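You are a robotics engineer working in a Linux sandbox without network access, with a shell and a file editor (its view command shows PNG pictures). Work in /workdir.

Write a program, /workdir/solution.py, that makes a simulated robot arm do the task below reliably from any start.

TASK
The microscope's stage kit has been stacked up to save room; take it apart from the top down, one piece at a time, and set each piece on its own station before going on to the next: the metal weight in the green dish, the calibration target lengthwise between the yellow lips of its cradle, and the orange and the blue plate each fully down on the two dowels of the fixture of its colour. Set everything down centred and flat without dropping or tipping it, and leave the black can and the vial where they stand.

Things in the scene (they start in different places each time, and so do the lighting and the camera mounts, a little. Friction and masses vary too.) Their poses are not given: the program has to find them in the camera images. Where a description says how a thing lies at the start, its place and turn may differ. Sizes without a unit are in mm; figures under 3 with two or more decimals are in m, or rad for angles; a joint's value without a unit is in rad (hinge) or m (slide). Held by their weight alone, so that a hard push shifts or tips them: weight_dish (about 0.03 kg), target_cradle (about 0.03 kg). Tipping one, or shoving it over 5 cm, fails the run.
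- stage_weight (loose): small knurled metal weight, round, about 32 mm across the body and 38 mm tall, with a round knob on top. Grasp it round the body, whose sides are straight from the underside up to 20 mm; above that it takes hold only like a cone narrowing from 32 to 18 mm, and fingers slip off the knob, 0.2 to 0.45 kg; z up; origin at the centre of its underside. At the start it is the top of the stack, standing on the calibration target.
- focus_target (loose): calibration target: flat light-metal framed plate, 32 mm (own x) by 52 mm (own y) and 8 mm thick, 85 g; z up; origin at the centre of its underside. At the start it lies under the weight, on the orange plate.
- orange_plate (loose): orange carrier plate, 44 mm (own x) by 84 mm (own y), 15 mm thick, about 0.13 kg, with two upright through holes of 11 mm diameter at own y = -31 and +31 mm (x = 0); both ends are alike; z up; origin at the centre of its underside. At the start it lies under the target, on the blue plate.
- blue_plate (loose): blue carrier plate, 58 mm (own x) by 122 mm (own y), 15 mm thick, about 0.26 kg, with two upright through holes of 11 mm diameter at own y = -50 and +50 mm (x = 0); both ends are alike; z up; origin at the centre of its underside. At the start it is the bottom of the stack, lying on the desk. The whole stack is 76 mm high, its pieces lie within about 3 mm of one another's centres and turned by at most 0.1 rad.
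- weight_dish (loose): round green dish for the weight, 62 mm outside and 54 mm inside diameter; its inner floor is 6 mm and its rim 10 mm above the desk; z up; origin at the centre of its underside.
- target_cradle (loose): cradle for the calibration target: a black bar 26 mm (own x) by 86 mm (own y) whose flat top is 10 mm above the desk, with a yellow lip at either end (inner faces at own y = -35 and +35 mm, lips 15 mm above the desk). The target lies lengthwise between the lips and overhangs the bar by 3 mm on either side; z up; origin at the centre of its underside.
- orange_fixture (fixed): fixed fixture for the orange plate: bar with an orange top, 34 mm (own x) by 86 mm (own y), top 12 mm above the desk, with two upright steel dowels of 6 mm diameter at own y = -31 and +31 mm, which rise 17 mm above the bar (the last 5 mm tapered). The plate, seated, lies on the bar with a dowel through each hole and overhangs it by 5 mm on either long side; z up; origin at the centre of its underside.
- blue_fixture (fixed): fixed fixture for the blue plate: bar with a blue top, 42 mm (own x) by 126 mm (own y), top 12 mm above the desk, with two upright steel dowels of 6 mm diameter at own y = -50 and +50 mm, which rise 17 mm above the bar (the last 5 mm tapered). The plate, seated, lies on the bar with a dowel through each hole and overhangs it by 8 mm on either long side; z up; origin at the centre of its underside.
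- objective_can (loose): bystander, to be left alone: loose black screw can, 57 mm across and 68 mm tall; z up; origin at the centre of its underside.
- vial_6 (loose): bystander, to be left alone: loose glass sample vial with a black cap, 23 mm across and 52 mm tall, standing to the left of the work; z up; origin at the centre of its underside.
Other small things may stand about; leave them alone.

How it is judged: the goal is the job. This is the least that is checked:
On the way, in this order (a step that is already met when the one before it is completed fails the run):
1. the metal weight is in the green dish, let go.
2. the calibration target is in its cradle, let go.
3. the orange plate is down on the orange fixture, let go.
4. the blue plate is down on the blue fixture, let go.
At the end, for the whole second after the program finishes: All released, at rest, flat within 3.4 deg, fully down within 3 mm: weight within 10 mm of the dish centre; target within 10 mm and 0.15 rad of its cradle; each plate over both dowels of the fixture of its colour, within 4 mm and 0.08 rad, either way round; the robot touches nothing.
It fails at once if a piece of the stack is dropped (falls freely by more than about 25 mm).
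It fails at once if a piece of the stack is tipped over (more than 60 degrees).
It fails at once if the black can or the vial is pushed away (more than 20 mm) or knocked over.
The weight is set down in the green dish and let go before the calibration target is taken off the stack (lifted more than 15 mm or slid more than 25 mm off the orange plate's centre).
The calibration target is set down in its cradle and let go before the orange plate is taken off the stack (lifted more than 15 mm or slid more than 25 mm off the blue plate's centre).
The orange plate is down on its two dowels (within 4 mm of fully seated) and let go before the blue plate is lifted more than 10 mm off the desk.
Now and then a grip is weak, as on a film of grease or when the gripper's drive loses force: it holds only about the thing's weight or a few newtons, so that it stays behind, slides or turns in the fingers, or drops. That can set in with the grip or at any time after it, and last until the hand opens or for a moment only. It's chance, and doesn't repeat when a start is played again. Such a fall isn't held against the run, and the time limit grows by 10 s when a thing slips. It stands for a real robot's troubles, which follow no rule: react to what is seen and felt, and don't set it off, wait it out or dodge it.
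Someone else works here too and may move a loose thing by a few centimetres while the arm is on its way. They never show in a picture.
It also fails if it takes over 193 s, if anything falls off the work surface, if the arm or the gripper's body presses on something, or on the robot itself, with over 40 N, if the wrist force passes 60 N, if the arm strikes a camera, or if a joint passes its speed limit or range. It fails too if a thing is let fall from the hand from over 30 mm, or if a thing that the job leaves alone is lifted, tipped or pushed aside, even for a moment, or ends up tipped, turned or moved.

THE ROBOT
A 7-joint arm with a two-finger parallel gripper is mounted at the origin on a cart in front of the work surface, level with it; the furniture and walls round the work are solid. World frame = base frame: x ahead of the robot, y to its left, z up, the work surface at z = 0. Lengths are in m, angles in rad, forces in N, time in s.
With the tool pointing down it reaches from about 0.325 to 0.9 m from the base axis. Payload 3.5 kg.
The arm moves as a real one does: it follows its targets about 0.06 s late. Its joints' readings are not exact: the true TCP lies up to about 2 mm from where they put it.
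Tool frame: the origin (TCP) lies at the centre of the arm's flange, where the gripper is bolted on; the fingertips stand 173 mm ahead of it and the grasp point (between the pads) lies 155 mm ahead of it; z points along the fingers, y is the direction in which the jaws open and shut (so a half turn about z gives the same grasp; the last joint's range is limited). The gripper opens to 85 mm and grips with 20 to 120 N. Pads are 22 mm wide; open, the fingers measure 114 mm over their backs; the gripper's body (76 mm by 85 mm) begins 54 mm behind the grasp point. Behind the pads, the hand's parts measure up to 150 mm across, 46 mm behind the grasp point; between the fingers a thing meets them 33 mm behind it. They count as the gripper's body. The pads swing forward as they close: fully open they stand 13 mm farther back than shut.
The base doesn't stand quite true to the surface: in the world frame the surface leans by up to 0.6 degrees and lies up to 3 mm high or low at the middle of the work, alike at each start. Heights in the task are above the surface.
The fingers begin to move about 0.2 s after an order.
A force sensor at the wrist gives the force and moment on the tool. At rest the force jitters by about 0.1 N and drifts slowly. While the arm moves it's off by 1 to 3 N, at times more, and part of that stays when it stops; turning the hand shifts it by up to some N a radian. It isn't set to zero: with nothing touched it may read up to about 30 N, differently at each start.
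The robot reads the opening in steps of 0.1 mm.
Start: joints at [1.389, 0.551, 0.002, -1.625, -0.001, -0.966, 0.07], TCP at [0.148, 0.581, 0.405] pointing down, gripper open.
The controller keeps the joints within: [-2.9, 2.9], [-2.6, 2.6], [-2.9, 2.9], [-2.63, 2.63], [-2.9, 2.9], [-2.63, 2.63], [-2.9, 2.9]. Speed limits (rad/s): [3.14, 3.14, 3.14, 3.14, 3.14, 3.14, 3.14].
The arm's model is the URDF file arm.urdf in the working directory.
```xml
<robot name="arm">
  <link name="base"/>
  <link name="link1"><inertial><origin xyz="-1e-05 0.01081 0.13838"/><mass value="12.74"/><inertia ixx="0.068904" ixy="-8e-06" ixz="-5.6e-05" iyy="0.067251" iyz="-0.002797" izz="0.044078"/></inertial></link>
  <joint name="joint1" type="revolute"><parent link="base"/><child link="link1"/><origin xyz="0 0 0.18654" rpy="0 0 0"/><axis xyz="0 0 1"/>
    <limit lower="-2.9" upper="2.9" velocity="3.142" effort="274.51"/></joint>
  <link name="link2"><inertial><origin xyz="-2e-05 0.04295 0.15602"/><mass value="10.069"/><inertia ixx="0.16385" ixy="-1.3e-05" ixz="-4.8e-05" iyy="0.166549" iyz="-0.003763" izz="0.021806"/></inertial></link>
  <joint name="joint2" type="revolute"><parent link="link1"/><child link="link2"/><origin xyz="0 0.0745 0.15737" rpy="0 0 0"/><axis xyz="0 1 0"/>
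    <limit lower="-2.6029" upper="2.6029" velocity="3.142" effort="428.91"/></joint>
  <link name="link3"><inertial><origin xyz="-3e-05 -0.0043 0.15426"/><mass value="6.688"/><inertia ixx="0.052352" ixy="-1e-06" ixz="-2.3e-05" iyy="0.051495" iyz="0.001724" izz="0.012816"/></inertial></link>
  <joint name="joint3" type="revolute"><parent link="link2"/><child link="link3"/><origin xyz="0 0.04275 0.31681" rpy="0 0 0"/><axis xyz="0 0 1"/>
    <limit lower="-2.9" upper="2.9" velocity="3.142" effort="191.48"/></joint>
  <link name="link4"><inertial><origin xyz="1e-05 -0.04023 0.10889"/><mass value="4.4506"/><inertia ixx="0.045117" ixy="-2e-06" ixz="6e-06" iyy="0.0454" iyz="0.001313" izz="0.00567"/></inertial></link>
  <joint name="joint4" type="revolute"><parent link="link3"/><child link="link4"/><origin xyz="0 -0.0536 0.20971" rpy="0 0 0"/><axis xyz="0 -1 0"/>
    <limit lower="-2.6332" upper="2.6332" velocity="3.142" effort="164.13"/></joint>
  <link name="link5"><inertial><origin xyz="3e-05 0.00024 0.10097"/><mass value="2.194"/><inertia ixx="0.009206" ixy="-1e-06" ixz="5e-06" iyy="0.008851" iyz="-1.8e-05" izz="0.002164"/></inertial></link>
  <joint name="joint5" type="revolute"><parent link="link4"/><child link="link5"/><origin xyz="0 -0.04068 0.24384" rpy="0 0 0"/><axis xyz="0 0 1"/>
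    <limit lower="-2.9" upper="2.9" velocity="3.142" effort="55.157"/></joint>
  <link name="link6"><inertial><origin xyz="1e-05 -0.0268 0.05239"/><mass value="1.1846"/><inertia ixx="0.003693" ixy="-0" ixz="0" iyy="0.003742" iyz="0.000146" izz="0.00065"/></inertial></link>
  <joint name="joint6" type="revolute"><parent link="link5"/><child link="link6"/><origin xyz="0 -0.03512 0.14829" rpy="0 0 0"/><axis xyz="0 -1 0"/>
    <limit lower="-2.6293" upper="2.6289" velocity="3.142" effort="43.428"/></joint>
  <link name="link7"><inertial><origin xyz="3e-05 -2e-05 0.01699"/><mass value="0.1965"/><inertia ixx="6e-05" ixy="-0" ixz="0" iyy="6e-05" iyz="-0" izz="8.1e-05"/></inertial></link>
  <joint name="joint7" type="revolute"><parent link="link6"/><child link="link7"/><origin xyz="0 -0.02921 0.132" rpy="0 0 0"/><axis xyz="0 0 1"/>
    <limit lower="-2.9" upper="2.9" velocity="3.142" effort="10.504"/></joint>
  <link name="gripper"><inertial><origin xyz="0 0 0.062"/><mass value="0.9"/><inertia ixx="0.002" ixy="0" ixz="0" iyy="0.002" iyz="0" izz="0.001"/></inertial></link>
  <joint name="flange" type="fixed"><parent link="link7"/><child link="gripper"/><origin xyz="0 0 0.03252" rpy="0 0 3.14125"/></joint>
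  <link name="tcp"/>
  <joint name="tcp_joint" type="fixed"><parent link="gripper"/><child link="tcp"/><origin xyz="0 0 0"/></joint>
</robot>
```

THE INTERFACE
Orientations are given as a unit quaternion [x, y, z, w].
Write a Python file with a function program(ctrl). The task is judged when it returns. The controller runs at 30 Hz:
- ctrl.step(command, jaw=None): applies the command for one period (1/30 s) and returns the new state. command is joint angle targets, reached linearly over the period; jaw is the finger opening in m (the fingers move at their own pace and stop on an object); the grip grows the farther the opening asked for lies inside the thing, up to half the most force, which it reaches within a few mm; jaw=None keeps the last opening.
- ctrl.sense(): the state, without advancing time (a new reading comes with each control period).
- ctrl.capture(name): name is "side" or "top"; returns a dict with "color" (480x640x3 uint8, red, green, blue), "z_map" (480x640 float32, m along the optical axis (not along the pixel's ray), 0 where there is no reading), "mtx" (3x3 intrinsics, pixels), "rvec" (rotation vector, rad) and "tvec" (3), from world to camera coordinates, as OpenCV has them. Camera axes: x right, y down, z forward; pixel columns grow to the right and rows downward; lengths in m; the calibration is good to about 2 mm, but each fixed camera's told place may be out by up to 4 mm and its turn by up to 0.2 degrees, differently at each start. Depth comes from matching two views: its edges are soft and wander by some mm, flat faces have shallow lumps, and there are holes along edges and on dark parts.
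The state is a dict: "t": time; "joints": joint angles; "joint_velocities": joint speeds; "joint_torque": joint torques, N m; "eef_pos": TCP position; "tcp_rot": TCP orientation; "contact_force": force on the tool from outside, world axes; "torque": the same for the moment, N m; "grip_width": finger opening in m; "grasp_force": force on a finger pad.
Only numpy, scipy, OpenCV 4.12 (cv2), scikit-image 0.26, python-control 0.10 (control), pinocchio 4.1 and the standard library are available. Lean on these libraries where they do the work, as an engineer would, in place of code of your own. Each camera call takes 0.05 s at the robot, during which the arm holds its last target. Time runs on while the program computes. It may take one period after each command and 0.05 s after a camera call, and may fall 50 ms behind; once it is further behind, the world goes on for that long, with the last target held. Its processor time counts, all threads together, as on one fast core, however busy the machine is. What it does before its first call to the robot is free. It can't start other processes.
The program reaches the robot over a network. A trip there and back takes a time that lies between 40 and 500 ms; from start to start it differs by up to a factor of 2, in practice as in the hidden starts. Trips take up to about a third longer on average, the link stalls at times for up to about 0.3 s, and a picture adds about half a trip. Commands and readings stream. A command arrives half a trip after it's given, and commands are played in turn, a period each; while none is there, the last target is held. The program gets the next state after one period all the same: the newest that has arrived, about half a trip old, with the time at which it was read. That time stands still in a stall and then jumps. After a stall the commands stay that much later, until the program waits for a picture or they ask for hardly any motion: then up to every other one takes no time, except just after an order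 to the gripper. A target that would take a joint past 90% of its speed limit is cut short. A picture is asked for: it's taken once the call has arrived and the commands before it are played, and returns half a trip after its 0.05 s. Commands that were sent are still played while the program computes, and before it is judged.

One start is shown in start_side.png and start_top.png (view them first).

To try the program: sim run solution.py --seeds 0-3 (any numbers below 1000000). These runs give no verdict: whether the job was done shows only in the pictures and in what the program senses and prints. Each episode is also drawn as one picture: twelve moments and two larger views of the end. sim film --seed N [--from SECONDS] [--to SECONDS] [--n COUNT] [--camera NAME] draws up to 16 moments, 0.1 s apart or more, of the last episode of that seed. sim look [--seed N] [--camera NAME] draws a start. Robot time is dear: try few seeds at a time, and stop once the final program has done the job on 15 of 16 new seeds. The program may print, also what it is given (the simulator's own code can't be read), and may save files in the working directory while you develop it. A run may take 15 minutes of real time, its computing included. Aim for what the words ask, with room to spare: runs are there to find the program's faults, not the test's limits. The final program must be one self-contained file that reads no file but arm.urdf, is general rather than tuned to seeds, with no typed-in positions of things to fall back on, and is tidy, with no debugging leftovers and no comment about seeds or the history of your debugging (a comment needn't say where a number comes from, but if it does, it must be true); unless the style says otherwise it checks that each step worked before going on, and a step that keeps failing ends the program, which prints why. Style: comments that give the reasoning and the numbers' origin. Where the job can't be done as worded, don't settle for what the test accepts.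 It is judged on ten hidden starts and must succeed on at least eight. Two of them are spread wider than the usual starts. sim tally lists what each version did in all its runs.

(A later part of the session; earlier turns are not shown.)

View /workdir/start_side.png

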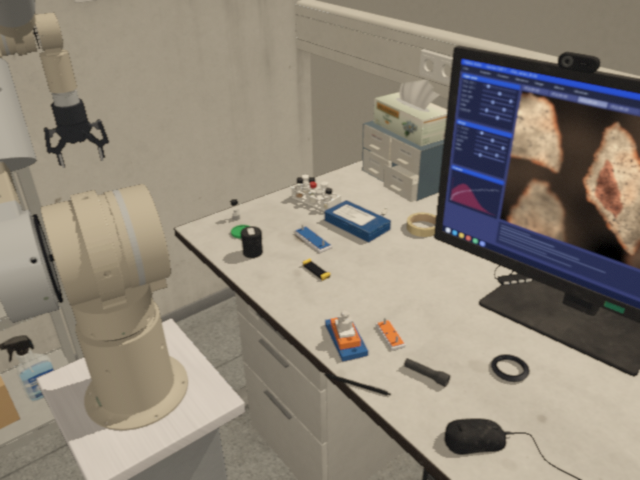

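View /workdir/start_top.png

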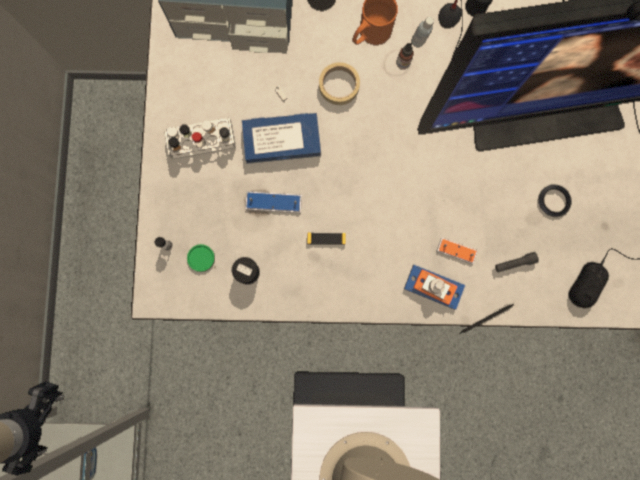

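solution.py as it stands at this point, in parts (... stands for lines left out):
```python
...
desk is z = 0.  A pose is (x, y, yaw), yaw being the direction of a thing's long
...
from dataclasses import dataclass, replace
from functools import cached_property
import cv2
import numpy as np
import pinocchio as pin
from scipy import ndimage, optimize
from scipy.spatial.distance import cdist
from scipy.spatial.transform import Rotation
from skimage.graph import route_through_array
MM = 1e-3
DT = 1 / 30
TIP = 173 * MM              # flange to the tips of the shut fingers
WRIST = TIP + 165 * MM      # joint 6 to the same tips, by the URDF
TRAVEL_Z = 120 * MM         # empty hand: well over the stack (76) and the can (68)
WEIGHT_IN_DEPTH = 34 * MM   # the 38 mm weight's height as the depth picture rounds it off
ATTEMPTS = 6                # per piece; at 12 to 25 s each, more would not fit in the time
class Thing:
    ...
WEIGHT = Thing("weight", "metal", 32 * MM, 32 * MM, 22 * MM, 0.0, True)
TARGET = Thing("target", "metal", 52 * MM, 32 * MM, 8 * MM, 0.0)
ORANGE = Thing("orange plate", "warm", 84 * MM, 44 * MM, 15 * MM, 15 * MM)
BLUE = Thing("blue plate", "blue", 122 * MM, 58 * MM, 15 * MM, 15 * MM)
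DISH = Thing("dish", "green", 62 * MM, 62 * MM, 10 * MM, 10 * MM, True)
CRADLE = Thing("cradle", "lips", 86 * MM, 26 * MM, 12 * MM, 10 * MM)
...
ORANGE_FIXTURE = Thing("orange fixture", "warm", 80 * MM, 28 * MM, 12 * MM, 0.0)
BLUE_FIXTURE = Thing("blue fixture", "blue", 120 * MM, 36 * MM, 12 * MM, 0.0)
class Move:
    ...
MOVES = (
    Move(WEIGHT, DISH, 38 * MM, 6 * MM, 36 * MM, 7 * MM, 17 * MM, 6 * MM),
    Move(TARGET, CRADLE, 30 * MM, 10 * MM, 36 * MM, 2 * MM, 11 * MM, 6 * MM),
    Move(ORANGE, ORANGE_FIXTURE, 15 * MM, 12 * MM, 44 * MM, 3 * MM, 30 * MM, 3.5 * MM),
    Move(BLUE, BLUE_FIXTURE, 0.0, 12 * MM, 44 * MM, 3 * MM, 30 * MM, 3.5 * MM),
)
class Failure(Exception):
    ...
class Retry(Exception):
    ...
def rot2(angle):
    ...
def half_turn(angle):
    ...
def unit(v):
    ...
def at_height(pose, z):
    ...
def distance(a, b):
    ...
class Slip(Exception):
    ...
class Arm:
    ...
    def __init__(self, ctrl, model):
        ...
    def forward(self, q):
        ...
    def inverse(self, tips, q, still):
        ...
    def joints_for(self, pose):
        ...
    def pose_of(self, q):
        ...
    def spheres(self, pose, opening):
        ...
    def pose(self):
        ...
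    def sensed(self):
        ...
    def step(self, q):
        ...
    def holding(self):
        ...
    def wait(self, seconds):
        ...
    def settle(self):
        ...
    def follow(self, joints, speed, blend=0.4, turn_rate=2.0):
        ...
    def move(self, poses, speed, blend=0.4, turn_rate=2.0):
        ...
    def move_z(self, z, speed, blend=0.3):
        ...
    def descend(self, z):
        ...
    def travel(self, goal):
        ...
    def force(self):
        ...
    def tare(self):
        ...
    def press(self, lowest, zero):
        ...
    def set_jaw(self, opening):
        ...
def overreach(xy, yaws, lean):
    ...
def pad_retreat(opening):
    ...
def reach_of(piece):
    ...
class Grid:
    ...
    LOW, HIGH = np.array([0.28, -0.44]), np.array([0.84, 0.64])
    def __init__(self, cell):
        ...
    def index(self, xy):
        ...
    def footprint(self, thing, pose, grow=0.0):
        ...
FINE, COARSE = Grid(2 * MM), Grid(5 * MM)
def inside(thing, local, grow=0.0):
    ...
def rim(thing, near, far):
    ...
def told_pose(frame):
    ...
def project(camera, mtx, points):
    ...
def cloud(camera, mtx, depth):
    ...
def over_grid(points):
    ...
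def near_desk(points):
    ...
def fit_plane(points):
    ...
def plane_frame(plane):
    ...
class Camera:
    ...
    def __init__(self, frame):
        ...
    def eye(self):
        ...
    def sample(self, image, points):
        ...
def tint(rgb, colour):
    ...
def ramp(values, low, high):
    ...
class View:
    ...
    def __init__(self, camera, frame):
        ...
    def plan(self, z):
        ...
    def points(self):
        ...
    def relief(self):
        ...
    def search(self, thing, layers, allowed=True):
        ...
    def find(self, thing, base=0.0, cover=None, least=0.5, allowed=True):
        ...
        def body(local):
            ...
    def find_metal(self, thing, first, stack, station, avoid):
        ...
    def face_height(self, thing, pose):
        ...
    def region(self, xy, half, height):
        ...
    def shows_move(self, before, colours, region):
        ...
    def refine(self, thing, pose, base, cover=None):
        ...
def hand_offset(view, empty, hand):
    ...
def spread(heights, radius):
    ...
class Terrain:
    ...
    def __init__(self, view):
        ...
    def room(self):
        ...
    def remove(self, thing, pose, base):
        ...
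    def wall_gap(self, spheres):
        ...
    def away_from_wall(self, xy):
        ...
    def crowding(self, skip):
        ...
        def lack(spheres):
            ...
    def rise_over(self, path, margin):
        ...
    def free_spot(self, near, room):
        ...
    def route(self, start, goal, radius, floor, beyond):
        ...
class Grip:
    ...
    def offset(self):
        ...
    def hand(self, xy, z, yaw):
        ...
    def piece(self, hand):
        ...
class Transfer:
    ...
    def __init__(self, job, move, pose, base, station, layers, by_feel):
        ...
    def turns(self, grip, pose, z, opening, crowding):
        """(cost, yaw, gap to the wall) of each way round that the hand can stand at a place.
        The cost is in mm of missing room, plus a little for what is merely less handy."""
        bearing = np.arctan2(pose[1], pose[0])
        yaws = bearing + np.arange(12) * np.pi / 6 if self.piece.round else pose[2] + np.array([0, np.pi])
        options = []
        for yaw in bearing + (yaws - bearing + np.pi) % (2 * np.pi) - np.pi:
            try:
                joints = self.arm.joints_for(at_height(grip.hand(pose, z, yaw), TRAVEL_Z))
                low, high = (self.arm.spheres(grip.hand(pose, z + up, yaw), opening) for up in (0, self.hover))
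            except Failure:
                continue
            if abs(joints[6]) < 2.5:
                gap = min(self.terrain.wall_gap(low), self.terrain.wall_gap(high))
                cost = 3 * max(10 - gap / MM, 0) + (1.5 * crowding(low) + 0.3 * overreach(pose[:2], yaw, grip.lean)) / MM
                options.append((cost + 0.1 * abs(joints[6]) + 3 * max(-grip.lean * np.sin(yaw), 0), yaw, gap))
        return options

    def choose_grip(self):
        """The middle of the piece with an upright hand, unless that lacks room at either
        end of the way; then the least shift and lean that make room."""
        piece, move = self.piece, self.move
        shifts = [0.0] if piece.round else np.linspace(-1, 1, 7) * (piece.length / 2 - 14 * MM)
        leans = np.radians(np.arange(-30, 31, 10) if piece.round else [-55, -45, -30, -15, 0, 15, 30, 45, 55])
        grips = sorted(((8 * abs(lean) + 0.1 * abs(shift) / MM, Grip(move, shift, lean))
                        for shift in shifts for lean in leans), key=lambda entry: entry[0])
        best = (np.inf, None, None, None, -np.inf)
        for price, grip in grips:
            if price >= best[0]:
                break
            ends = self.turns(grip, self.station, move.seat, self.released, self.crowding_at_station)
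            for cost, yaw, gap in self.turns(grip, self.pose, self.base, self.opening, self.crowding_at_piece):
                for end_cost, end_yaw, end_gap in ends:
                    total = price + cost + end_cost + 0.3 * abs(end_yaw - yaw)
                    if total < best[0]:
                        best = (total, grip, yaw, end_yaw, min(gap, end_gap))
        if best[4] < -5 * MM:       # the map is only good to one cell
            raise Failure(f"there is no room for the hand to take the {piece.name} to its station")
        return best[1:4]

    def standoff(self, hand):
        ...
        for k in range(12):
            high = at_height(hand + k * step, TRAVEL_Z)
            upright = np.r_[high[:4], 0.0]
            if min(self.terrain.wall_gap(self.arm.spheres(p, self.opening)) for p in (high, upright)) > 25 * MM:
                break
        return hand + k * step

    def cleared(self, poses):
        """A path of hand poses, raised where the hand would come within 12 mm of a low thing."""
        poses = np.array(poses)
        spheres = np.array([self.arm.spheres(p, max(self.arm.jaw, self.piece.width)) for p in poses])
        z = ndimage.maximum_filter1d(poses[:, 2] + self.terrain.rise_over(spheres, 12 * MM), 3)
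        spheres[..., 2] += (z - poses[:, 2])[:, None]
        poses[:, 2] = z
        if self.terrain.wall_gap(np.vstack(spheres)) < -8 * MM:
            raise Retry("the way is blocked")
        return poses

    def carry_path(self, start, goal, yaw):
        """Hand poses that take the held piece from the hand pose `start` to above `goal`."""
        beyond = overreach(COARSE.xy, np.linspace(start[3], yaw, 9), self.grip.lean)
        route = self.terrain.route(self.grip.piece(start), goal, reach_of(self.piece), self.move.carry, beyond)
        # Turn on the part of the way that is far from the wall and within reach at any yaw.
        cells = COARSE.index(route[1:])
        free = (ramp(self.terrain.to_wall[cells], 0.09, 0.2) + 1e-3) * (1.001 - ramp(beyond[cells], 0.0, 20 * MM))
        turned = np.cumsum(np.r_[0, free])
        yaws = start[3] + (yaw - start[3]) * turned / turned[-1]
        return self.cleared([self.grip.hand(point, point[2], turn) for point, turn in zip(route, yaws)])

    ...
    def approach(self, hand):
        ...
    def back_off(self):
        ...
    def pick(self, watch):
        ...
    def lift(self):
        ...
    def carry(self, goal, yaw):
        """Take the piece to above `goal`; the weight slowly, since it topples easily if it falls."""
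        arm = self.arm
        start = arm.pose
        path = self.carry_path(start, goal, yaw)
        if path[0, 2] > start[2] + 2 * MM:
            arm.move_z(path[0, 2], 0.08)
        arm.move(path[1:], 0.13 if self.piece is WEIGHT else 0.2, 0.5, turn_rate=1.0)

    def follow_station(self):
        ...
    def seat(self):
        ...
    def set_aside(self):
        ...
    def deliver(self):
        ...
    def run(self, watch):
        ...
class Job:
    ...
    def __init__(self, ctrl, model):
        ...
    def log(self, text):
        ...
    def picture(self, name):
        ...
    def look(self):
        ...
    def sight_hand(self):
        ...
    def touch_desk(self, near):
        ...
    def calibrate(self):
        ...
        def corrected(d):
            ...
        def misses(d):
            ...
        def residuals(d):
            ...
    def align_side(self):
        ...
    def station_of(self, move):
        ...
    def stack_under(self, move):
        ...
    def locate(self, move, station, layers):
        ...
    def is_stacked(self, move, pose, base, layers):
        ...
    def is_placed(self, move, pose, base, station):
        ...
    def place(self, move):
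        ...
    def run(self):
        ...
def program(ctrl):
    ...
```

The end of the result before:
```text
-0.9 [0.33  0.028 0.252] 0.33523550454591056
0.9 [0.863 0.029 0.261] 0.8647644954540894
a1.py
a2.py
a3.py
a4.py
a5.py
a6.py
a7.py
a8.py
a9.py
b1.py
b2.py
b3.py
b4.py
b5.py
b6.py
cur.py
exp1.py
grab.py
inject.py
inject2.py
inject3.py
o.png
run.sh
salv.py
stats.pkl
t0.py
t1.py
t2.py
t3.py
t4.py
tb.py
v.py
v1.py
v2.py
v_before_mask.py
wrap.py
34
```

```bash
cd /workdir && cat > dev/mc.py <<'E'
import sys,pickle,copy,importlib
sys.path.insert(0,'/workdir');sys.path.insert(0,'/workdir/dev')
import numpy as np
from multiprocessing import Pool
S=importlib.import_module(sys.argv[1]);globals().update({k:v for k,v in vars(S).items() if not k.startswith('__')})
cv2.setNumThreads(1)
model=pin.buildModelFromUrdf('arm.urdf')
Q0=np.array([1.389,0.551,0.002,-1.625,-0.001,-0.966,0.07])
r=pickle.load(open('data/r7119.pkl','rb'));c=Camera(r['pics'][0][1]);c.pose=pin.SE3(r['job'][0]);V=View(c,r['pics'][0][1])
T0=Terrain(V);w=(COARSE.xy[...,0]<.735)&(COARSE.xy[...,0]>.33)&(COARSE.xy[...,1]>-.25)&(COARSE.xy[...,1]<.42)&(T0.to_wall>.012)
T0.heights[w]=0;T0.taken[w]=False
S.Terrain=lambda v:copy.deepcopy(T0)
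class C:
    def __init__(s):s.q=Q0;s.log=[];s.w=.085
    def sense(s):return {'joints':s.q,'t':len(s.log)/30,'grip_width':s.w,'grasp_force':60,'contact_force':[0,0,0]}
    def step(s,q,jaw):
        s.q=q;s.log.append(q);return s.sense()
class J: pass
def one(seed):
    g=np.random.default_rng(seed);move=MOVES[seed%4]
    def P(far):
        while 1:
            p=np.r_[g.uniform(.64,.71) if far else g.uniform(.38,.71),g.uniform(-.19,-.05) if far else g.uniform(-.19,.37),g.uniform(0,np.pi)]
            if np.hypot(*p[:2])<.74 and np.hypot(*p[:2])>.39:return p
    k=(seed//4)%4
    a,b=P(k==1),P(k==2)
    if distance(a,b)<.1:return None
    ct=C();j=J();j.arm=Arm(ct,model);j.top=V;j.fixtures={};j.log=print;arm=j.arm;park=arm.pose
    jump=[0];F=arm.follow
    def follow(js,*x,**y):
        jump[0]=max(jump[0],np.abs(np.diff(np.vstack([arm.q,js]),axis=0)).max());return F(js,*x,**y)
    arm.follow=follow
    st='plan';t=None
    try:
        t=Transfer(j,move,a,move.level,b,[],False)
        st='approach';goal=t.grip.hand(a,move.level,t.pick_yaw);arm.jaw=t.opening
        t.approach(at_height(goal,goal[2]+t.hover));arm.descend(goal[2]);arm.jaw=move.piece.width-.007
        st='carry';t.lift();t.carry(b,t.place_yaw)
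        st='seat';arm.move_z(move.seat+t.grip.offset[1],.08);arm.jaw=t.released
        st='leave'
        if distance(t.standoff(arm.pose),arm.pose)>0:
            arm.move_z(move.seat+t.grip.offset[1]+t.hover,.1);t.back_off()
        arm.travel(park);st='ok'
    except (Failure,Retry) as e: st+=': '+str(e)[:60]
    wr=9;gap=9;low=9
    for q in ct.log[::4]:
        f=arm.forward(q);wr=min(wr,np.hypot(*arm.data.oMi[6].translation[:2]))
        pts=np.array([np.r_[f.translation-f.rotation[:,2]*h,rr] for h,rr in((.105,.04),(.16,.04),(.24,.033),(.338,.046))]);gap=min(gap,T0.wall_gap(pts))
    return seed,st,jump[0],wr,gap,len(ct.log)/30,a.round(2),b.round(2),(round(t.grip.lean,2),round(t.pick_yaw,2),round(t.place_yaw,2)) if t else None
if __name__=='__main__':
    with Pool() as p:R=[x for x in p.map(one,range(int(sys.argv[2]))) if x]
    bad=[x for x in R if x[1]!='ok' or x[2]>.35 or x[3]<.29 or x[4]<-.003]
    for x in bad:print(x[0],MOVES[x[0]%4].piece.name,x[1],'jump %.2f wrist %.3f gap %.3f t %.1f'%x[2:6],*x[6:])
    print(len(R),'cases',len(bad),'bad; leaning',sum(1 for x in R if x[8] and x[8][0]!=0))
E
nproc; export OMP_NUM_THREADS=1 OPENBLAS_NUM_THREADS=1; time python dev/mc.py v_before_mask 400 | tail -70
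```

```bash
cd /workdir && export OMP_NUM_THREADS=1 OPENBLAS_NUM_THREADS=1; time python dev/mc.py solution 400 | tail -70
```

```text
4
117 target plan: there is no room for the hand to take the target to its stat jump 0.00 wrist 9.000 gap 9.000 t 0.0 [ 0.7  -0.17  1.9 ] [0.5  0.1  0.95] None
133 target carry: the way is blocked jump 0.16 wrist 0.452 gap 0.031 t 5.6 [ 0.71 -0.12  1.13] [0.57 0.14 0.75] (np.float64(0.96), np.float64(-2.01), np.float64(0.75))
202 orange plate carry: the point [0.488 0.035 0.055] is out of reach jump 0.16 wrist 0.318 gap 0.241 t 4.4 [0.49 0.06 2.56] [ 0.69 -0.15  1.38] (np.float64(-0.96), np.float64(-0.58), np.float64(1.38))
358 orange plate carry: the way is blocked jump 0.16 wrist 0.451 gap 0.042 t 5.4 [ 0.68 -0.11  1.33] [0.6  0.03 0.4 ] (np.float64(0.79), np.float64(-1.82), np.float64(0.4))
341 cases 4 bad; leaning 97

real	0m8.436s
user	0m28.598s
sys	0m0.300s
```

```text
117 target plan: there is no room for the hand to take the target to its stat jump 0.00 wrist 9.000 gap 9.000 t 0.0 [ 0.7  -0.17  1.9 ] [0.5  0.1  0.95] None
133 target carry: the way is blocked jump 0.16 wrist 0.452 gap 0.031 t 5.6 [ 0.71 -0.12  1.13] [0.57 0.14 0.75] (np.float64(0.96), np.float64(-2.01), np.float64(0.75))
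358 orange plate carry: the way is blocked jump 0.16 wrist 0.451 gap 0.042 t 5.4 [ 0.68 -0.11  1.33] [0.6  0.03 0.4 ] (np.float64(0.79), np.float64(-1.82), np.float64(0.4))
341 cases 3 bad; leaning 97

real	0m8.467s
user	0m29.462s
sys	0m0.247s
```

```bash
cd /workdir && export OMP_NUM_THREADS=1 OPENBLAS_NUM_THREADS=1; python dev/mc.py solution 4000 | sed 's/np.float64//g' | tail -90
```

```text
117 target plan: there is no room for the hand to take the target to its stat jump 0.00 wrist 9.000 gap 9.000 t 0.0 [ 0.7  -0.17  1.9 ] [0.5  0.1  0.95] None
133 target carry: the way is blocked jump 0.16 wrist 0.452 gap 0.031 t 5.6 [ 0.71 -0.12  1.13] [0.57 0.14 0.75] ((0.96), (-2.01), (0.75))
358 orange plate carry: the way is blocked jump 0.16 wrist 0.451 gap 0.042 t 5.4 [ 0.68 -0.11  1.33] [0.6  0.03 0.4 ] ((0.79), (-1.82), (0.4))
581 target carry: the way is blocked jump 0.14 wrist 0.448 gap 0.033 t 5.4 [ 0.68 -0.19  1.58] [0.61 0.15 1.03] ((0.96), (-1.56), (1.03))
761 target carry: the way is blocked jump 0.13 wrist 0.478 gap 0.146 t 4.0 [0.58 0.03 1.21] [ 0.69 -0.14  1.38] ((0.96), (1.21), (-1.76))
887 blue plate ok jump 0.12 wrist 0.447 gap -0.004 t 12.2 [ 0.7  -0.15  1.46] [ 0.43 -0.11  2.68] ((0.52), (1.46), (-0.46))
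949 target carry: the way is blocked jump 0.13 wrist 0.449 gap 0.035 t 5.1 [ 0.68 -0.18  1.44] [0.5  0.05 1.44] ((0.52), (-1.71), (1.44))
1210 orange plate ok jump 0.19 wrist 0.448 gap -0.004 t 12.3 [ 0.49 -0.01  1.76] [ 0.7  -0.17  1.68] ((0.96), (1.76), (1.68))
1334 orange plate plan: there is no room for the hand to take the orange plate to it jump 0.00 wrist 9.000 gap 9.000 t 0.0 [ 0.71 -0.18  1.5 ] [0.61 0.13 0.83] None
1541 target ok jump 0.64 wrist 0.341 gap 0.027 t 15.5 [ 0.71 -0.18  1.33] [0.54 0.13 2.66] ((-0.96), (1.33), (-0.48))
1578 orange plate carry: the way is blocked jump 0.12 wrist 0.531 gap 0.407 t 4.0 [0.47 0.27 1.19] [ 0.7  -0.14  1.26] ((0.96), (1.19), (-1.88))
1593 target leave: the point [ 0.683 -0.15   0.12 ] is out of reach jump 0.20 wrist 0.332 gap 0.080 t 9.6 [0.39 0.1  0.02] [ 0.68 -0.15  2.7 ] ((0.96), (0.02), (2.7))
1658 orange plate ok jump 0.90 wrist 0.311 gap 0.037 t 17.0 [ 0.52 -0.05  2.34] [ 0.69 -0.17  1.41] ((-0.96), (-0.8), (1.41))
1749 target carry: the way is blocked jump 0.15 wrist 0.448 gap 0.034 t 5.5 [ 0.7  -0.16  0.97] [0.66 0.14 0.64] ((0.52), (-2.18), (0.64))
1785 target carry: the way is blocked jump 0.10 wrist 0.447 gap 0.011 t 4.8 [ 0.51 -0.17  0.34] [ 0.67 -0.14  1.44] ((0.52), (0.34), (-1.7))
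1849 target carry: the way is blocked jump 0.12 wrist 0.557 gap 0.294 t 3.9 [0.62 0.23 1.64] [ 0.7  -0.17  1.5 ] ((0.96), (1.64), (-1.64))
1894 orange plate ok jump 0.60 wrist 0.360 gap 0.029 t 15.9 [ 0.69 -0.18  1.54] [0.7  0.09 2.48] ((-0.96), (1.54), (-0.66))
1897 target plan: there is no room for the hand to take the target to its stat jump 0.00 wrist 9.000 gap 9.000 t 0.0 [0.41 0.3  1.28] [ 0.71 -0.19  1.72] None
1949 target ok jump 0.49 wrist 0.349 gap 0.032 t 16.8 [0.63 0.28 2.11] [ 0.7  -0.19  1.35] ((-0.96), (-1.03), (1.35))
1973 target carry: the way is blocked jump 0.14 wrist 0.452 gap 0.036 t 5.1 [ 0.67 -0.12  1.39] [ 0.52 -0.16  0.86] ((0.52), (-1.75), (0.86))
2073 target carry: the way is blocked jump 0.12 wrist 0.396 gap 0.060 t 4.2 [ 0.38 -0.11  0.31] [ 0.68 -0.16  1.53] ((0.96), (0.31), (-1.61))
2277 target ok jump 0.63 wrist 0.361 gap 0.036 t 16.3 [ 0.71 -0.18  1.2 ] [0.41 0.23 2.59] ((-0.96), (1.2), (-0.55))
2429 target ok jump 0.49 wrist 0.352 gap 0.032 t 15.3 [ 0.71 -0.14  1.17] [0.6  0.23 2.5 ] ((-0.96), (1.17), (-0.64))
2459 blue plate ok jump 0.60 wrist 0.318 gap 0.043 t 15.4 [ 0.64 -0.04  0.53] [ 0.69 -0.18  2.  ] ((-0.96), (0.53), (-1.14))
2471 blue plate carry: the way is blocked jump 0.14 wrist 0.448 gap 0.044 t 5.6 [ 0.7  -0.16  1.14] [0.43 0.07 1.19] ((0.52), (-2.0), (1.19))
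2533 target ok jump 0.59 wrist 0.357 gap 0.016 t 15.6 [ 0.69 -0.15  1.7 ] [0.68 0.18 1.43] ((-0.96), (-1.44), (1.43))
2554 orange plate ok jump 0.54 wrist 0.318 gap 0.038 t 16.8 [0.53 0.28 2.58] [ 0.69 -0.14  1.43] ((-0.96), (-0.57), (1.43))
2559 blue plate carry: the way is blocked jump 0.12 wrist 0.447 gap 0.020 t 4.9 [ 0.46 -0.11  0.2 ] [ 0.69 -0.18  1.48] ((0.52), (0.2), (-1.66))
2565 target carry: the way is blocked jump 0.17 wrist 0.451 gap 0.045 t 5.4 [ 0.7  -0.14  0.98] [ 0.43 -0.15  0.75] ((0.79), (-2.16), (0.75))
2821 target approach: the way is blocked jump 0.00 wrist 9.000 gap 9.000 t 0.0 [ 0.71 -0.12  1.23] [0.47 0.16 0.52] ((0.96), (1.23), (0.52))
2911 blue plate ok jump 0.56 wrist 0.317 gap 0.002 t 16.9 [ 0.7  -0.19  1.58] [0.69 0.19 1.08] ((-0.96), (-1.56), (1.08))
2949 target plan: there is no room for the hand to take the target to its stat jump 0.00 wrist 9.000 gap 9.000 t 0.0 [ 0.71 -0.16  1.52] [0.5  0.36 1.22] None
3033 target ok jump 0.67 wrist 0.340 gap 0.037 t 15.5 [0.56 0.01 2.45] [ 0.67 -0.16  1.64] ((-0.96), (-0.69), (1.64))
3157 target ok jump 0.70 wrist 0.343 gap 0.026 t 16.9 [ 0.7  -0.17  1.42] [0.7  0.18 1.68] ((-0.96), (1.42), (-1.46))
3243 blue plate carry: the way is blocked jump 0.15 wrist 0.448 gap 0.027 t 4.8 [0.46 0.02 2.46] [ 0.69 -0.17  1.93] ((0.79), (-0.69), (1.93))
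3274 orange plate ok jump 0.52 wrist 0.345 gap 0.035 t 14.4 [0.66 0.02 0.19] [ 0.69 -0.17  1.9 ] ((-0.96), (0.19), (-1.25))
3382 orange plate plan: there is no room for the hand to take the orange plate to it jump 0.00 wrist 9.000 gap 9.000 t 0.0 [ 0.71 -0.16  1.44] [0.42 0.23 0.43] None
3461 target ok jump 0.57 wrist 0.346 gap 0.034 t 15.9 [ 0.71 -0.12  0.99] [0.44 0.18 2.16] ((-0.96), (0.99), (-0.98))
3510 orange plate carry: the way is blocked jump 0.16 wrist 0.448 gap 0.037 t 5.8 [ 0.71 -0.15  1.21] [ 0.46 -0.02  0.38] ((0.96), (-1.93), (0.38))
3579 blue plate carry: the way is blocked jump 0.12 wrist 0.477 gap 0.213 t 4.3 [0.54 0.09 0.71] [ 0.67 -0.18  1.57] ((0.96), (0.71), (-1.57))
3685 target carry: the way is blocked jump 0.12 wrist 0.448 gap 0.028 t 5.3 [ 0.68 -0.16  1.95] [ 0.46 -0.16  2.54] ((0.79), (1.95), (-0.6))
3814 orange plate carry: the way is blocked jump 0.14 wrist 0.448 gap 0.026 t 5.5 [ 0.69 -0.16  1.5 ] [0.42 0.29 1.7 ] ((0.79), (-1.64), (1.7))
3893 target plan: there is no room for the hand to take the target to its stat jump 0.00 wrist 9.000 gap 9.000 t 0.0 [ 0.71 -0.16  2.01] [ 0.6  -0.16  2.82] None
3492 cases 43 bad; leaning 1027
```

```bash
cd /workdir && python - <<'E'
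s=open('solution.py').read()
def rep(a,b):
    global s
    assert s.count(a)==1,a
    s=s.replace(a,b)
rep('''        end of the way; then the least shift and lean that make room."""''','''        end of the way or between; then the least shift and lean that make room."""''')
rep('''        best = (np.inf, None, None, None, -np.inf)
        for price, grip in grips:
            if price >= best[0]:
                break
            ends = self.turns(grip, self.station, move.seat, self.released, self.crowding_at_station)
            for cost, yaw, gap in self.turns(grip, self.pose, self.base, self.opening, self.crowding_at_piece):
                for end_cost, end_yaw, end_gap in ends:
                    total = price + cost + end_cost + 0.3 * abs(end_yaw - yaw)
                    if total < best[0]:
                        best = (total, grip, yaw, end_yaw, min(gap, end_gap))
        if best[4] < -5 * MM:       # the map is only good to one cell
            raise Failure(f"there is no room for the hand to take the {piece.name} to its station")
        return best[1:4]
''','''        options = []
        for price, grip in grips:
            starts = self.turns(grip, self.pose, self.base, self.opening, self.crowding_at_piece)
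            ends = self.turns(grip, self.station, move.seat, self.released, self.crowding_at_station)
            options += [(price + cost + end_cost + 0.3 * abs(end_yaw - yaw), grip, yaw, end_yaw)
                        for cost, yaw, gap in starts for end_cost, end_yaw, end_gap in ends
                        if min(gap, end_gap) > -5 * MM]     # the map is only good to one cell
            options.sort(key=lambda option: option[0])
            # No later grip can beat an option that costs less than this one's price.
            while options and (options[0][0] <= price or grip is grips[-1][1]):
                _, chosen, yaw, end_yaw = options.pop(0)
                try:
                    self.carry_path(chosen, chosen.hand(self.pose, self.base, yaw), self.station, end_yaw)
                except (Failure, Retry):
                    continue
                return chosen, yaw, end_yaw
        raise Failure(f"there is no room for the hand to take the {piece.name} to its station")
''')
rep('''    def carry_path(self, start, goal, yaw):''','''    def carry_path(self, grip, start, goal, yaw):''')
rep("np.linspace(start[3], yaw, 9), self.grip.lean)","np.linspace(start[3], yaw, 9), grip.lean)")
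rep("route(self.grip.piece(start), goal, reach_of","route(grip.piece(start), goal, reach_of")
rep("self.cleared([self.grip.hand(point, point[2], turn) for point, turn in zip(route, yaws)])","self.cleared([grip.hand(point, point[2], turn) for point, turn in zip(route, yaws)], self.piece.width)")
rep("path = self.carry_path(start, goal, yaw)","path = self.carry_path(self.grip, start, goal, yaw)")
rep('''    def cleared(self, poses):''','''    def cleared(self, poses, opening=None):''')
rep("self.arm.spheres(p, max(self.arm.jaw, self.piece.width))","self.arm.spheres(p, opening or max(self.arm.jaw, self.piece.width))")
open('solution.py','w').write(s)
s=open('dev/mc.py').read()
s=s.replace("jump[0]=max(jump[0],np.abs(np.diff(np.vstack([arm.q,js]),axis=0)).max());","A=np.vstack([arm.q,js]);dv=max(np.linalg.norm(arm.forward((u+v)/2).translation-(arm.forward(u).translation+arm.forward(v).translation)/2) for u,v in zip(A,A[1:]))*100;jump[1:]=[st] if dv>jump[0] else jump[1:];jump[0]=max(jump[0],dv);")
s=s.replace("t=Transfer(j,move,a,move.level,b,[],False)","import time;t0=time.process_time();t=Transfer(j,move,a,move.level,b,[],False);tp=time.process_time()-t0")
s=s.replace("st='plan';t=None","st='plan';t=None;tp=0").replace("if t else None\n","if t else None,jump[1:],round(tp,2)\n").replace("x[2]>.35","x[2]>.15")
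s=s.replace("    print(len(R)","    print('plan time',np.percentile([x[-1] for x in R],[25,50,90,100]))\n    print(len(R)")
open('dev/mc.py','w').write(s)
E
export OMP_NUM_THREADS=1 OPENBLAS_NUM_THREADS=1; python dev/mc.py solution 4000 | sed 's/np.float64//g' | tail -90
```

```text
86 orange plate ok jump 0.17 wrist 0.318 gap 0.038 t 12.0 [ 0.68 -0.17  1.93] [0.5  0.02 2.49] ((0.96), (1.93), (2.49)) ['leave'] 0.37
101 target ok jump 0.28 wrist 0.331 gap 0.041 t 11.1 [ 0.71 -0.14  2.47] [ 0.58 -0.03  2.9 ] ((-0.79), (-0.68), (-0.24)) ['leave'] 0.37
117 target plan: there is no room for the hand to take the target to its stat jump 0.00 wrist 9.000 gap 9.000 t 0.0 [ 0.7  -0.17  1.9 ] [0.5  0.1  0.95] None [] 0
133 target approach: the way is blocked jump 0.00 wrist 9.000 gap 9.000 t 0.0 [ 0.71 -0.12  1.13] [0.57 0.14 0.75] ((0.96), (1.13), (0.75)) [] 0.36
134 orange plate ok jump 0.19 wrist 0.441 gap 0.034 t 11.5 [ 0.71 -0.12  1.71] [ 0.64 -0.02  2.5 ] ((-0.79), (-1.43), (-0.64)) ['leave'] 0.35
202 orange plate ok jump 0.59 wrist 0.327 gap 0.039 t 15.3 [0.49 0.06 2.56] [ 0.69 -0.15  1.38] ((-0.79), (-0.58), (1.38)) ['carry'] 0.35
213 target ok jump 0.19 wrist 0.324 gap 0.038 t 11.6 [ 0.69 -0.09  1.27] [0.51 0.03 2.62] ((0.79), (1.27), (2.62)) ['leave'] 0.34
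293 target ok jump 0.15 wrist 0.445 gap 0.042 t 11.9 [ 0.69 -0.07  0.94] [0.46 0.33 2.86] ((0.79), (0.94), (2.86)) ['leave'] 0.33
329 target ok jump 0.18 wrist 0.447 gap 0.019 t 12.2 [ 0.46 -0.04  0.6 ] [ 0.71 -0.13  2.24] ((0.79), (0.6), (2.24)) ['leave'] 0.31
405 target ok jump 0.16 wrist 0.448 gap 0.036 t 11.9 [ 0.7  -0.16  2.19] [0.67 0.15 1.53] ((0.96), (2.19), (1.53)) ['approach'] 0.38
501 target ok jump 0.25 wrist 0.397 gap 0.037 t 12.8 [ 0.71 -0.1   1.32] [0.56 0.29 3.12] ((0.96), (1.32), (3.12)) ['leave'] 0.32
581 target ok jump 2.04 wrist 0.337 gap 0.033 t 17.4 [ 0.68 -0.19  1.58] [0.61 0.15 1.03] ((-0.96), (1.58), (-2.11)) ['carry'] 0.38
585 target ok jump 0.17 wrist 0.412 gap 0.029 t 12.8 [0.47 0.36 1.58] [ 0.7  -0.14  2.18] ((0.79), (1.58), (2.18)) ['leave'] 0.38
597 target ok jump 0.44 wrist 0.322 gap 0.028 t 13.3 [ 0.69 -0.11  1.3 ] [ 0.55 -0.14  2.65] ((-0.79), (1.3), (-0.49)) ['carry'] 0.33
615 blue plate ok jump 0.17 wrist 0.320 gap 0.010 t 13.0 [ 0.71 -0.15  1.28] [0.48 0.03 2.5 ] ((0.79), (1.28), (2.5)) ['leave'] 0.34
629 target ok jump 0.19 wrist 0.446 gap 0.025 t 11.9 [ 0.7  -0.18  2.05] [0.65 0.13 2.72] ((-0.96), (-1.09), (-0.42)) ['leave'] 0.38
681 target ok jump 0.50 wrist 0.342 gap 0.040 t 13.3 [ 0.54 -0.02  2.49] [ 0.7  -0.08  0.74] ((-0.79), (-0.65), (0.74)) ['carry'] 0.36
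693 target ok jump 0.17 wrist 0.448 gap 0.036 t 11.6 [ 0.7  -0.17  2.23] [0.56 0.09 1.44] ((0.96), (2.23), (1.44)) ['approach'] 0.36
761 target ok jump 2.92 wrist 0.326 gap 0.032 t 17.4 [0.58 0.03 1.21] [ 0.69 -0.14  1.38] ((-0.96), (-1.93), (1.38)) ['carry'] 0.37
777 target ok jump 0.47 wrist 0.343 gap 0.039 t 15.0 [0.58 0.02 1.89] [ 0.71 -0.16  1.06] ((-0.79), (-1.26), (1.06)) ['carry'] 0.34
821 target ok jump 0.17 wrist 0.453 gap 0.037 t 11.6 [ 0.7  -0.13  2.24] [0.49 0.21 2.06] ((0.79), (2.24), (2.06)) ['approach'] 0.29
853 target ok jump 0.17 wrist 0.388 gap 0.043 t 11.0 [ 0.68 -0.15  2.07] [ 0.39 -0.17  1.57] ((0.79), (2.07), (1.57)) ['leave'] 0.29
871 blue plate ok jump 0.49 wrist 0.334 gap 0.019 t 13.8 [ 0.64 -0.08  2.76] [ 0.71 -0.16  1.63] ((-0.96), (-0.38), (-1.52)) ['approach'] 0.34
887 blue plate ok jump 0.10 wrist 0.447 gap -0.004 t 12.2 [ 0.7  -0.15  1.46] [ 0.43 -0.11  2.68] ((0.52), (1.46), (-0.46)) ['approach'] 0.33
1002 orange plate ok jump 0.15 wrist 0.360 gap 0.042 t 12.0 [0.51 0.01 2.35] [ 0.67 -0.14  1.74] ((0.96), (2.35), (1.74)) ['approach'] 0.27
1013 target ok jump 0.15 wrist 0.448 gap 0.036 t 12.1 [ 0.7  -0.18  2.11] [0.53 0.21 0.75] ((0.96), (2.11), (0.75)) ['approach'] 0.34
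1045 target ok jump 0.17 wrist 0.429 gap 0.045 t 11.8 [ 0.7  -0.15  2.26] [0.56 0.23 1.72] ((0.96), (2.26), (1.72)) ['approach'] 0.37
1206 orange plate ok jump 0.24 wrist 0.420 gap 0.048 t 12.2 [ 0.65 -0.07  1.99] [ 0.71 -0.17  2.43] ((-0.79), (-1.15), (-0.71)) ['leave'] 0.33
1210 orange plate ok jump 0.15 wrist 0.448 gap -0.004 t 12.3 [ 0.49 -0.01  1.76] [ 0.7  -0.17  1.68] ((0.96), (1.76), (1.68)) ['approach'] 0.36
1220 weight ok jump 0.16 wrist 0.369 gap 0.025 t 11.0 [ 0.68 -0.07  0.43] [ 0.4  -0.    2.85] ((-0.17), (-1.14), (-1.05)) ['leave'] 0.12
1334 orange plate plan: there is no room for the hand to take the orange plate to it jump 0.00 wrist 9.000 gap 9.000 t 0.0 [ 0.71 -0.18  1.5 ] [0.61 0.13 0.83] None [] 0
1541 target ok jump 2.66 wrist 0.341 gap 0.027 t 15.5 [ 0.71 -0.18  1.33] [0.54 0.13 2.66] ((-0.96), (1.33), (-0.48)) ['carry'] 0.37
1578 orange plate ok jump 0.13 wrist 0.449 gap -0.006 t 13.4 [0.47 0.27 1.19] [ 0.7  -0.14  1.26] ((0.79), (1.19), (-1.88)) ['leave'] 0.34
1590 orange plate ok jump 0.15 wrist 0.448 gap 0.036 t 12.1 [ 0.68 -0.17  2.08] [ 0.58 -0.06  0.37] ((0.79), (2.08), (0.37)) ['approach'] 0.32
1593 target leave: the point [ 0.683 -0.15   0.12 ] is out of reach jump 0.09 wrist 0.332 gap 0.080 t 9.6 [0.39 0.1  0.02] [ 0.68 -0.15  2.7 ] ((0.96), (0.02), (2.7)) ['carry'] 0.3
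1658 orange plate ok jump 4.44 wrist 0.311 gap 0.037 t 17.0 [ 0.52 -0.05  2.34] [ 0.69 -0.17  1.41] ((-0.96), (-0.8), (1.41)) ['carry'] 0.37
1707 blue plate ok jump 0.16 wrist 0.322 gap 0.046 t 14.6 [0.67 0.07 1.13] [ 0.7  -0.17  2.12] ((-0.79), (1.13), (-1.02)) ['leave'] 0.38
1741 target ok jump 0.18 wrist 0.447 gap 0.027 t 12.6 [ 0.7  -0.17  2.19] [ 0.7  -0.04  1.49] ((0.79), (2.19), (1.49)) ['approach'] 0.36
1765 target ok jump 0.16 wrist 0.394 gap 0.011 t 11.3 [ 0.7  -0.15  1.71] [0.43 0.01 2.03] ((0.96), (1.71), (2.03)) ['leave'] 0.34
1849 target ok jump 3.10 wrist 0.335 gap 0.022 t 17.4 [0.62 0.23 1.64] [ 0.7  -0.17  1.5 ] ((-0.96), (-1.51), (1.5)) ['carry'] 0.36
1894 orange plate ok jump 2.13 wrist 0.360 gap 0.029 t 15.9 [ 0.69 -0.18  1.54] [0.7  0.09 2.48] ((-0.96), (1.54), (-0.66)) ['carry'] 0.37
1897 target plan: there is no room for the hand to take the target to its stat jump 0.00 wrist 9.000 gap 9.000 t 0.0 [0.41 0.3  1.28] [ 0.71 -0.19  1.72] None [] 0
1949 target ok jump 1.36 wrist 0.349 gap 0.032 t 16.8 [0.63 0.28 2.11] [ 0.7  -0.19  1.35] ((-0.96), (-1.03), (1.35)) ['carry'] 0.36
2262 orange plate ok jump 0.29 wrist 0.331 gap 0.043 t 12.9 [ 0.69 -0.12  1.21] [0.59 0.04 0.11] ((-0.79), (1.21), (0.11)) ['carry'] 0.28
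2277 target ok jump 2.30 wrist 0.361 gap 0.036 t 16.3 [ 0.71 -0.18  1.2 ] [0.41 0.23 2.59] ((-0.96), (1.2), (-0.55)) ['carry'] 0.36
2429 target ok jump 1.26 wrist 0.352 gap 0.032 t 15.3 [ 0.71 -0.14  1.17] [0.6  0.23 2.5 ] ((-0.96), (1.17), (-0.64)) ['carry'] 0.34
2459 blue plate ok jump 1.97 wrist 0.318 gap 0.043 t 15.4 [ 0.64 -0.04  0.53] [ 0.69 -0.18  2.  ] ((-0.96), (0.53), (-1.14)) ['carry'] 0.33
2533 target ok jump 2.04 wrist 0.357 gap 0.016 t 15.6 [ 0.69 -0.15  1.7 ] [0.68 0.18 1.43] ((-0.96), (-1.44), (1.43)) ['carry'] 0.36
2554 orange plate ok jump 1.57 wrist 0.318 gap 0.038 t 16.8 [0.53 0.28 2.58] [ 0.69 -0.14  1.43] ((-0.96), (-0.57), (1.43)) ['carry'] 0.38
2565 target ok jump 0.16 wrist 0.396 gap 0.045 t 11.3 [ 0.7  -0.14  0.98] [ 0.43 -0.15  0.75] ((-0.79), (0.98), (0.75)) ['leave'] 0.4
2617 target ok jump 0.22 wrist 0.422 gap 0.034 t 13.9 [0.66 0.17 2.97] [ 0.69 -0.19  1.44] ((-0.79), (-0.17), (1.44)) ['approach'] 0.37
2821 target approach: the way is blocked jump 0.00 wrist 9.000 gap 9.000 t 0.0 [ 0.71 -0.12  1.23] [0.47 0.16 0.52] ((0.96), (1.23), (0.52)) [] 0.27
2842 orange plate ok jump 0.15 wrist 0.447 gap 0.038 t 11.5 [ 0.49 -0.08  1.73] [ 0.67 -0.18  1.91] ((0.79), (1.73), (1.91)) ['approach'] 0.25
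2891 blue plate ok jump 0.15 wrist 0.450 gap 0.046 t 12.9 [0.47 0.12 2.1 ] [ 0.69 -0.16  1.85] ((0.96), (2.1), (1.85)) ['approach'] 0.34
2895 blue plate ok jump 0.23 wrist 0.423 gap 0.047 t 12.6 [ 0.71 -0.15  2.12] [0.62 0.27 3.08] ((-0.79), (-1.02), (-0.06)) ['leave'] 0.37
2911 blue plate ok jump 1.68 wrist 0.317 gap 0.002 t 16.9 [ 0.7  -0.19  1.58] [0.69 0.19 1.08] ((-0.96), (-1.56), (1.08)) ['carry'] 0.37
2949 target plan: there is no room for the hand to take the target to its stat jump 0.00 wrist 9.000 gap 9.000 t 0.0 [ 0.71 -0.16  1.52] [0.5  0.36 1.22] None [] 0
2999 blue plate ok jump 0.15 wrist 0.450 gap 0.031 t 12.0 [ 0.68 -0.18  1.69] [0.65 0.04 2.46] ((0.96), (1.69), (2.46)) ['leave'] 0.36
3001 target ok jump 0.17 wrist 0.448 gap 0.036 t 13.1 [0.68 0.27 2.49] [ 0.69 -0.18  2.15] ((-0.79), (-0.65), (-1.0)) ['leave'] 0.26
3033 target ok jump 2.15 wrist 0.340 gap 0.037 t 15.5 [0.56 0.01 2.45] [ 0.67 -0.16  1.64] ((-0.96), (-0.69), (1.64)) ['carry'] 0.35
3066 orange plate ok jump 0.16 wrist 0.441 gap 0.014 t 13.1 [0.41 0.18 2.15] [ 0.7  -0.11  1.32] ((0.96), (2.15), (1.32)) ['approach'] 0.35
3113 target ok jump 0.17 wrist 0.414 gap 0.032 t 11.9 [ 0.4  -0.14  1.5 ] [ 0.69 -0.16  2.  ] ((0.96), (1.5), (2.0)) ['approach'] 0.35
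3157 target ok jump 2.67 wrist 0.343 gap 0.026 t 16.9 [ 0.7  -0.17  1.42] [0.7  0.18 1.68] ((-0.96), (1.42), (-1.46)) ['carry'] 0.38
3243 blue plate ok jump 0.16 wrist 0.288 gap 0.050 t 13.0 [0.46 0.02 2.46] [ 0.69 -0.17  1.93] ((0.96), (2.46), (1.93)) ['approach'] 0.37
3255 blue plate ok jump 0.16 wrist 0.336 gap 0.041 t 13.4 [ 0.67 -0.15  1.55] [0.46 0.23 2.98] ((-0.52), (1.55), (-0.17)) ['carry'] 0.34
3274 orange plate ok jump 1.83 wrist 0.345 gap 0.035 t 14.4 [0.66 0.02 0.19] [ 0.69 -0.17  1.9 ] ((-0.96), (0.19), (-1.25)) ['carry'] 0.32
3286 orange plate ok jump 0.15 wrist 0.387 gap 0.032 t 11.7 [ 0.69 -0.17  3.03] [ 0.4  -0.03  1.74] ((-0.26), (-0.11), (-1.4)) ['leave'] 0.05
3365 target ok jump 0.17 wrist 0.452 gap 0.039 t 11.9 [ 0.7  -0.13  2.23] [0.59 0.02 0.37] ((0.79), (2.23), (0.37)) ['approach'] 0.26
3382 orange plate plan: there is no room for the hand to take the orange plate to it jump 0.00 wrist 9.000 gap 9.000 t 0.0 [ 0.71 -0.16  1.44] [0.42 0.23 0.43] None [] 0
3385 target ok jump 0.19 wrist 0.448 gap 0.038 t 12.2 [0.58 0.24 1.98] [ 0.69 -0.14  2.23] ((0.79), (1.98), (2.23)) ['leave'] 0.23
3461 target ok jump 1.99 wrist 0.346 gap 0.034 t 15.9 [ 0.71 -0.12  0.99] [0.44 0.18 2.16] ((-0.96), (0.99), (-0.98)) ['carry'] 0.37
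3562 orange plate ok jump 0.31 wrist 0.357 gap 0.049 t 15.5 [0.68 0.07 1.82] [ 0.69 -0.13  1.15] ((-0.79), (-1.32), (1.15)) ['carry'] 0.35
3669 target ok jump 0.45 wrist 0.357 gap 0.043 t 13.6 [ 0.69 -0.15  1.11] [ 0.61 -0.04  2.29] ((-0.79), (1.11), (-0.85)) ['carry'] 0.34
3799 blue plate ok jump 0.25 wrist 0.426 gap 0.037 t 12.7 [ 0.67 -0.17  1.64] [0.58 0.35 0.19] ((-0.79), (-1.5), (0.19)) ['leave'] 0.35
3814 orange plate ok jump 0.24 wrist 0.343 gap 0.026 t 16.4 [ 0.69 -0.16  1.5 ] [0.42 0.29 1.7 ] ((-0.79), (1.5), (-1.44)) ['carry'] 0.37
3850 orange plate ok jump 0.23 wrist 0.420 gap 0.033 t 13.9 [0.66 0.17 0.26] [ 0.7  -0.11  1.37] ((-0.79), (0.26), (-1.77)) ['carry'] 0.33
3893 target plan: there is no room for the hand to take the target to its stat jump 0.00 wrist 9.000 gap 9.000 t 0.0 [ 0.71 -0.16  2.01] [ 0.6  -0.16  2.82] None [] 0
3894 orange plate ok jump 0.20 wrist 0.394 gap 0.019 t 13.7 [ 0.71 -0.15  1.73] [0.52 0.35 0.03] ((0.96), (1.73), (3.17)) ['leave'] 0.34
3990 orange plate ok jump 0.33 wrist 0.351 gap 0.049 t 14.0 [ 0.7  -0.13  1.05] [0.69 0.19 2.96] ((-0.79), (1.05), (-0.18)) ['carry'] 0.38
plan time [0.02 0.04 0.15 0.42]
3492 cases 79 bad; leaning 1027
```

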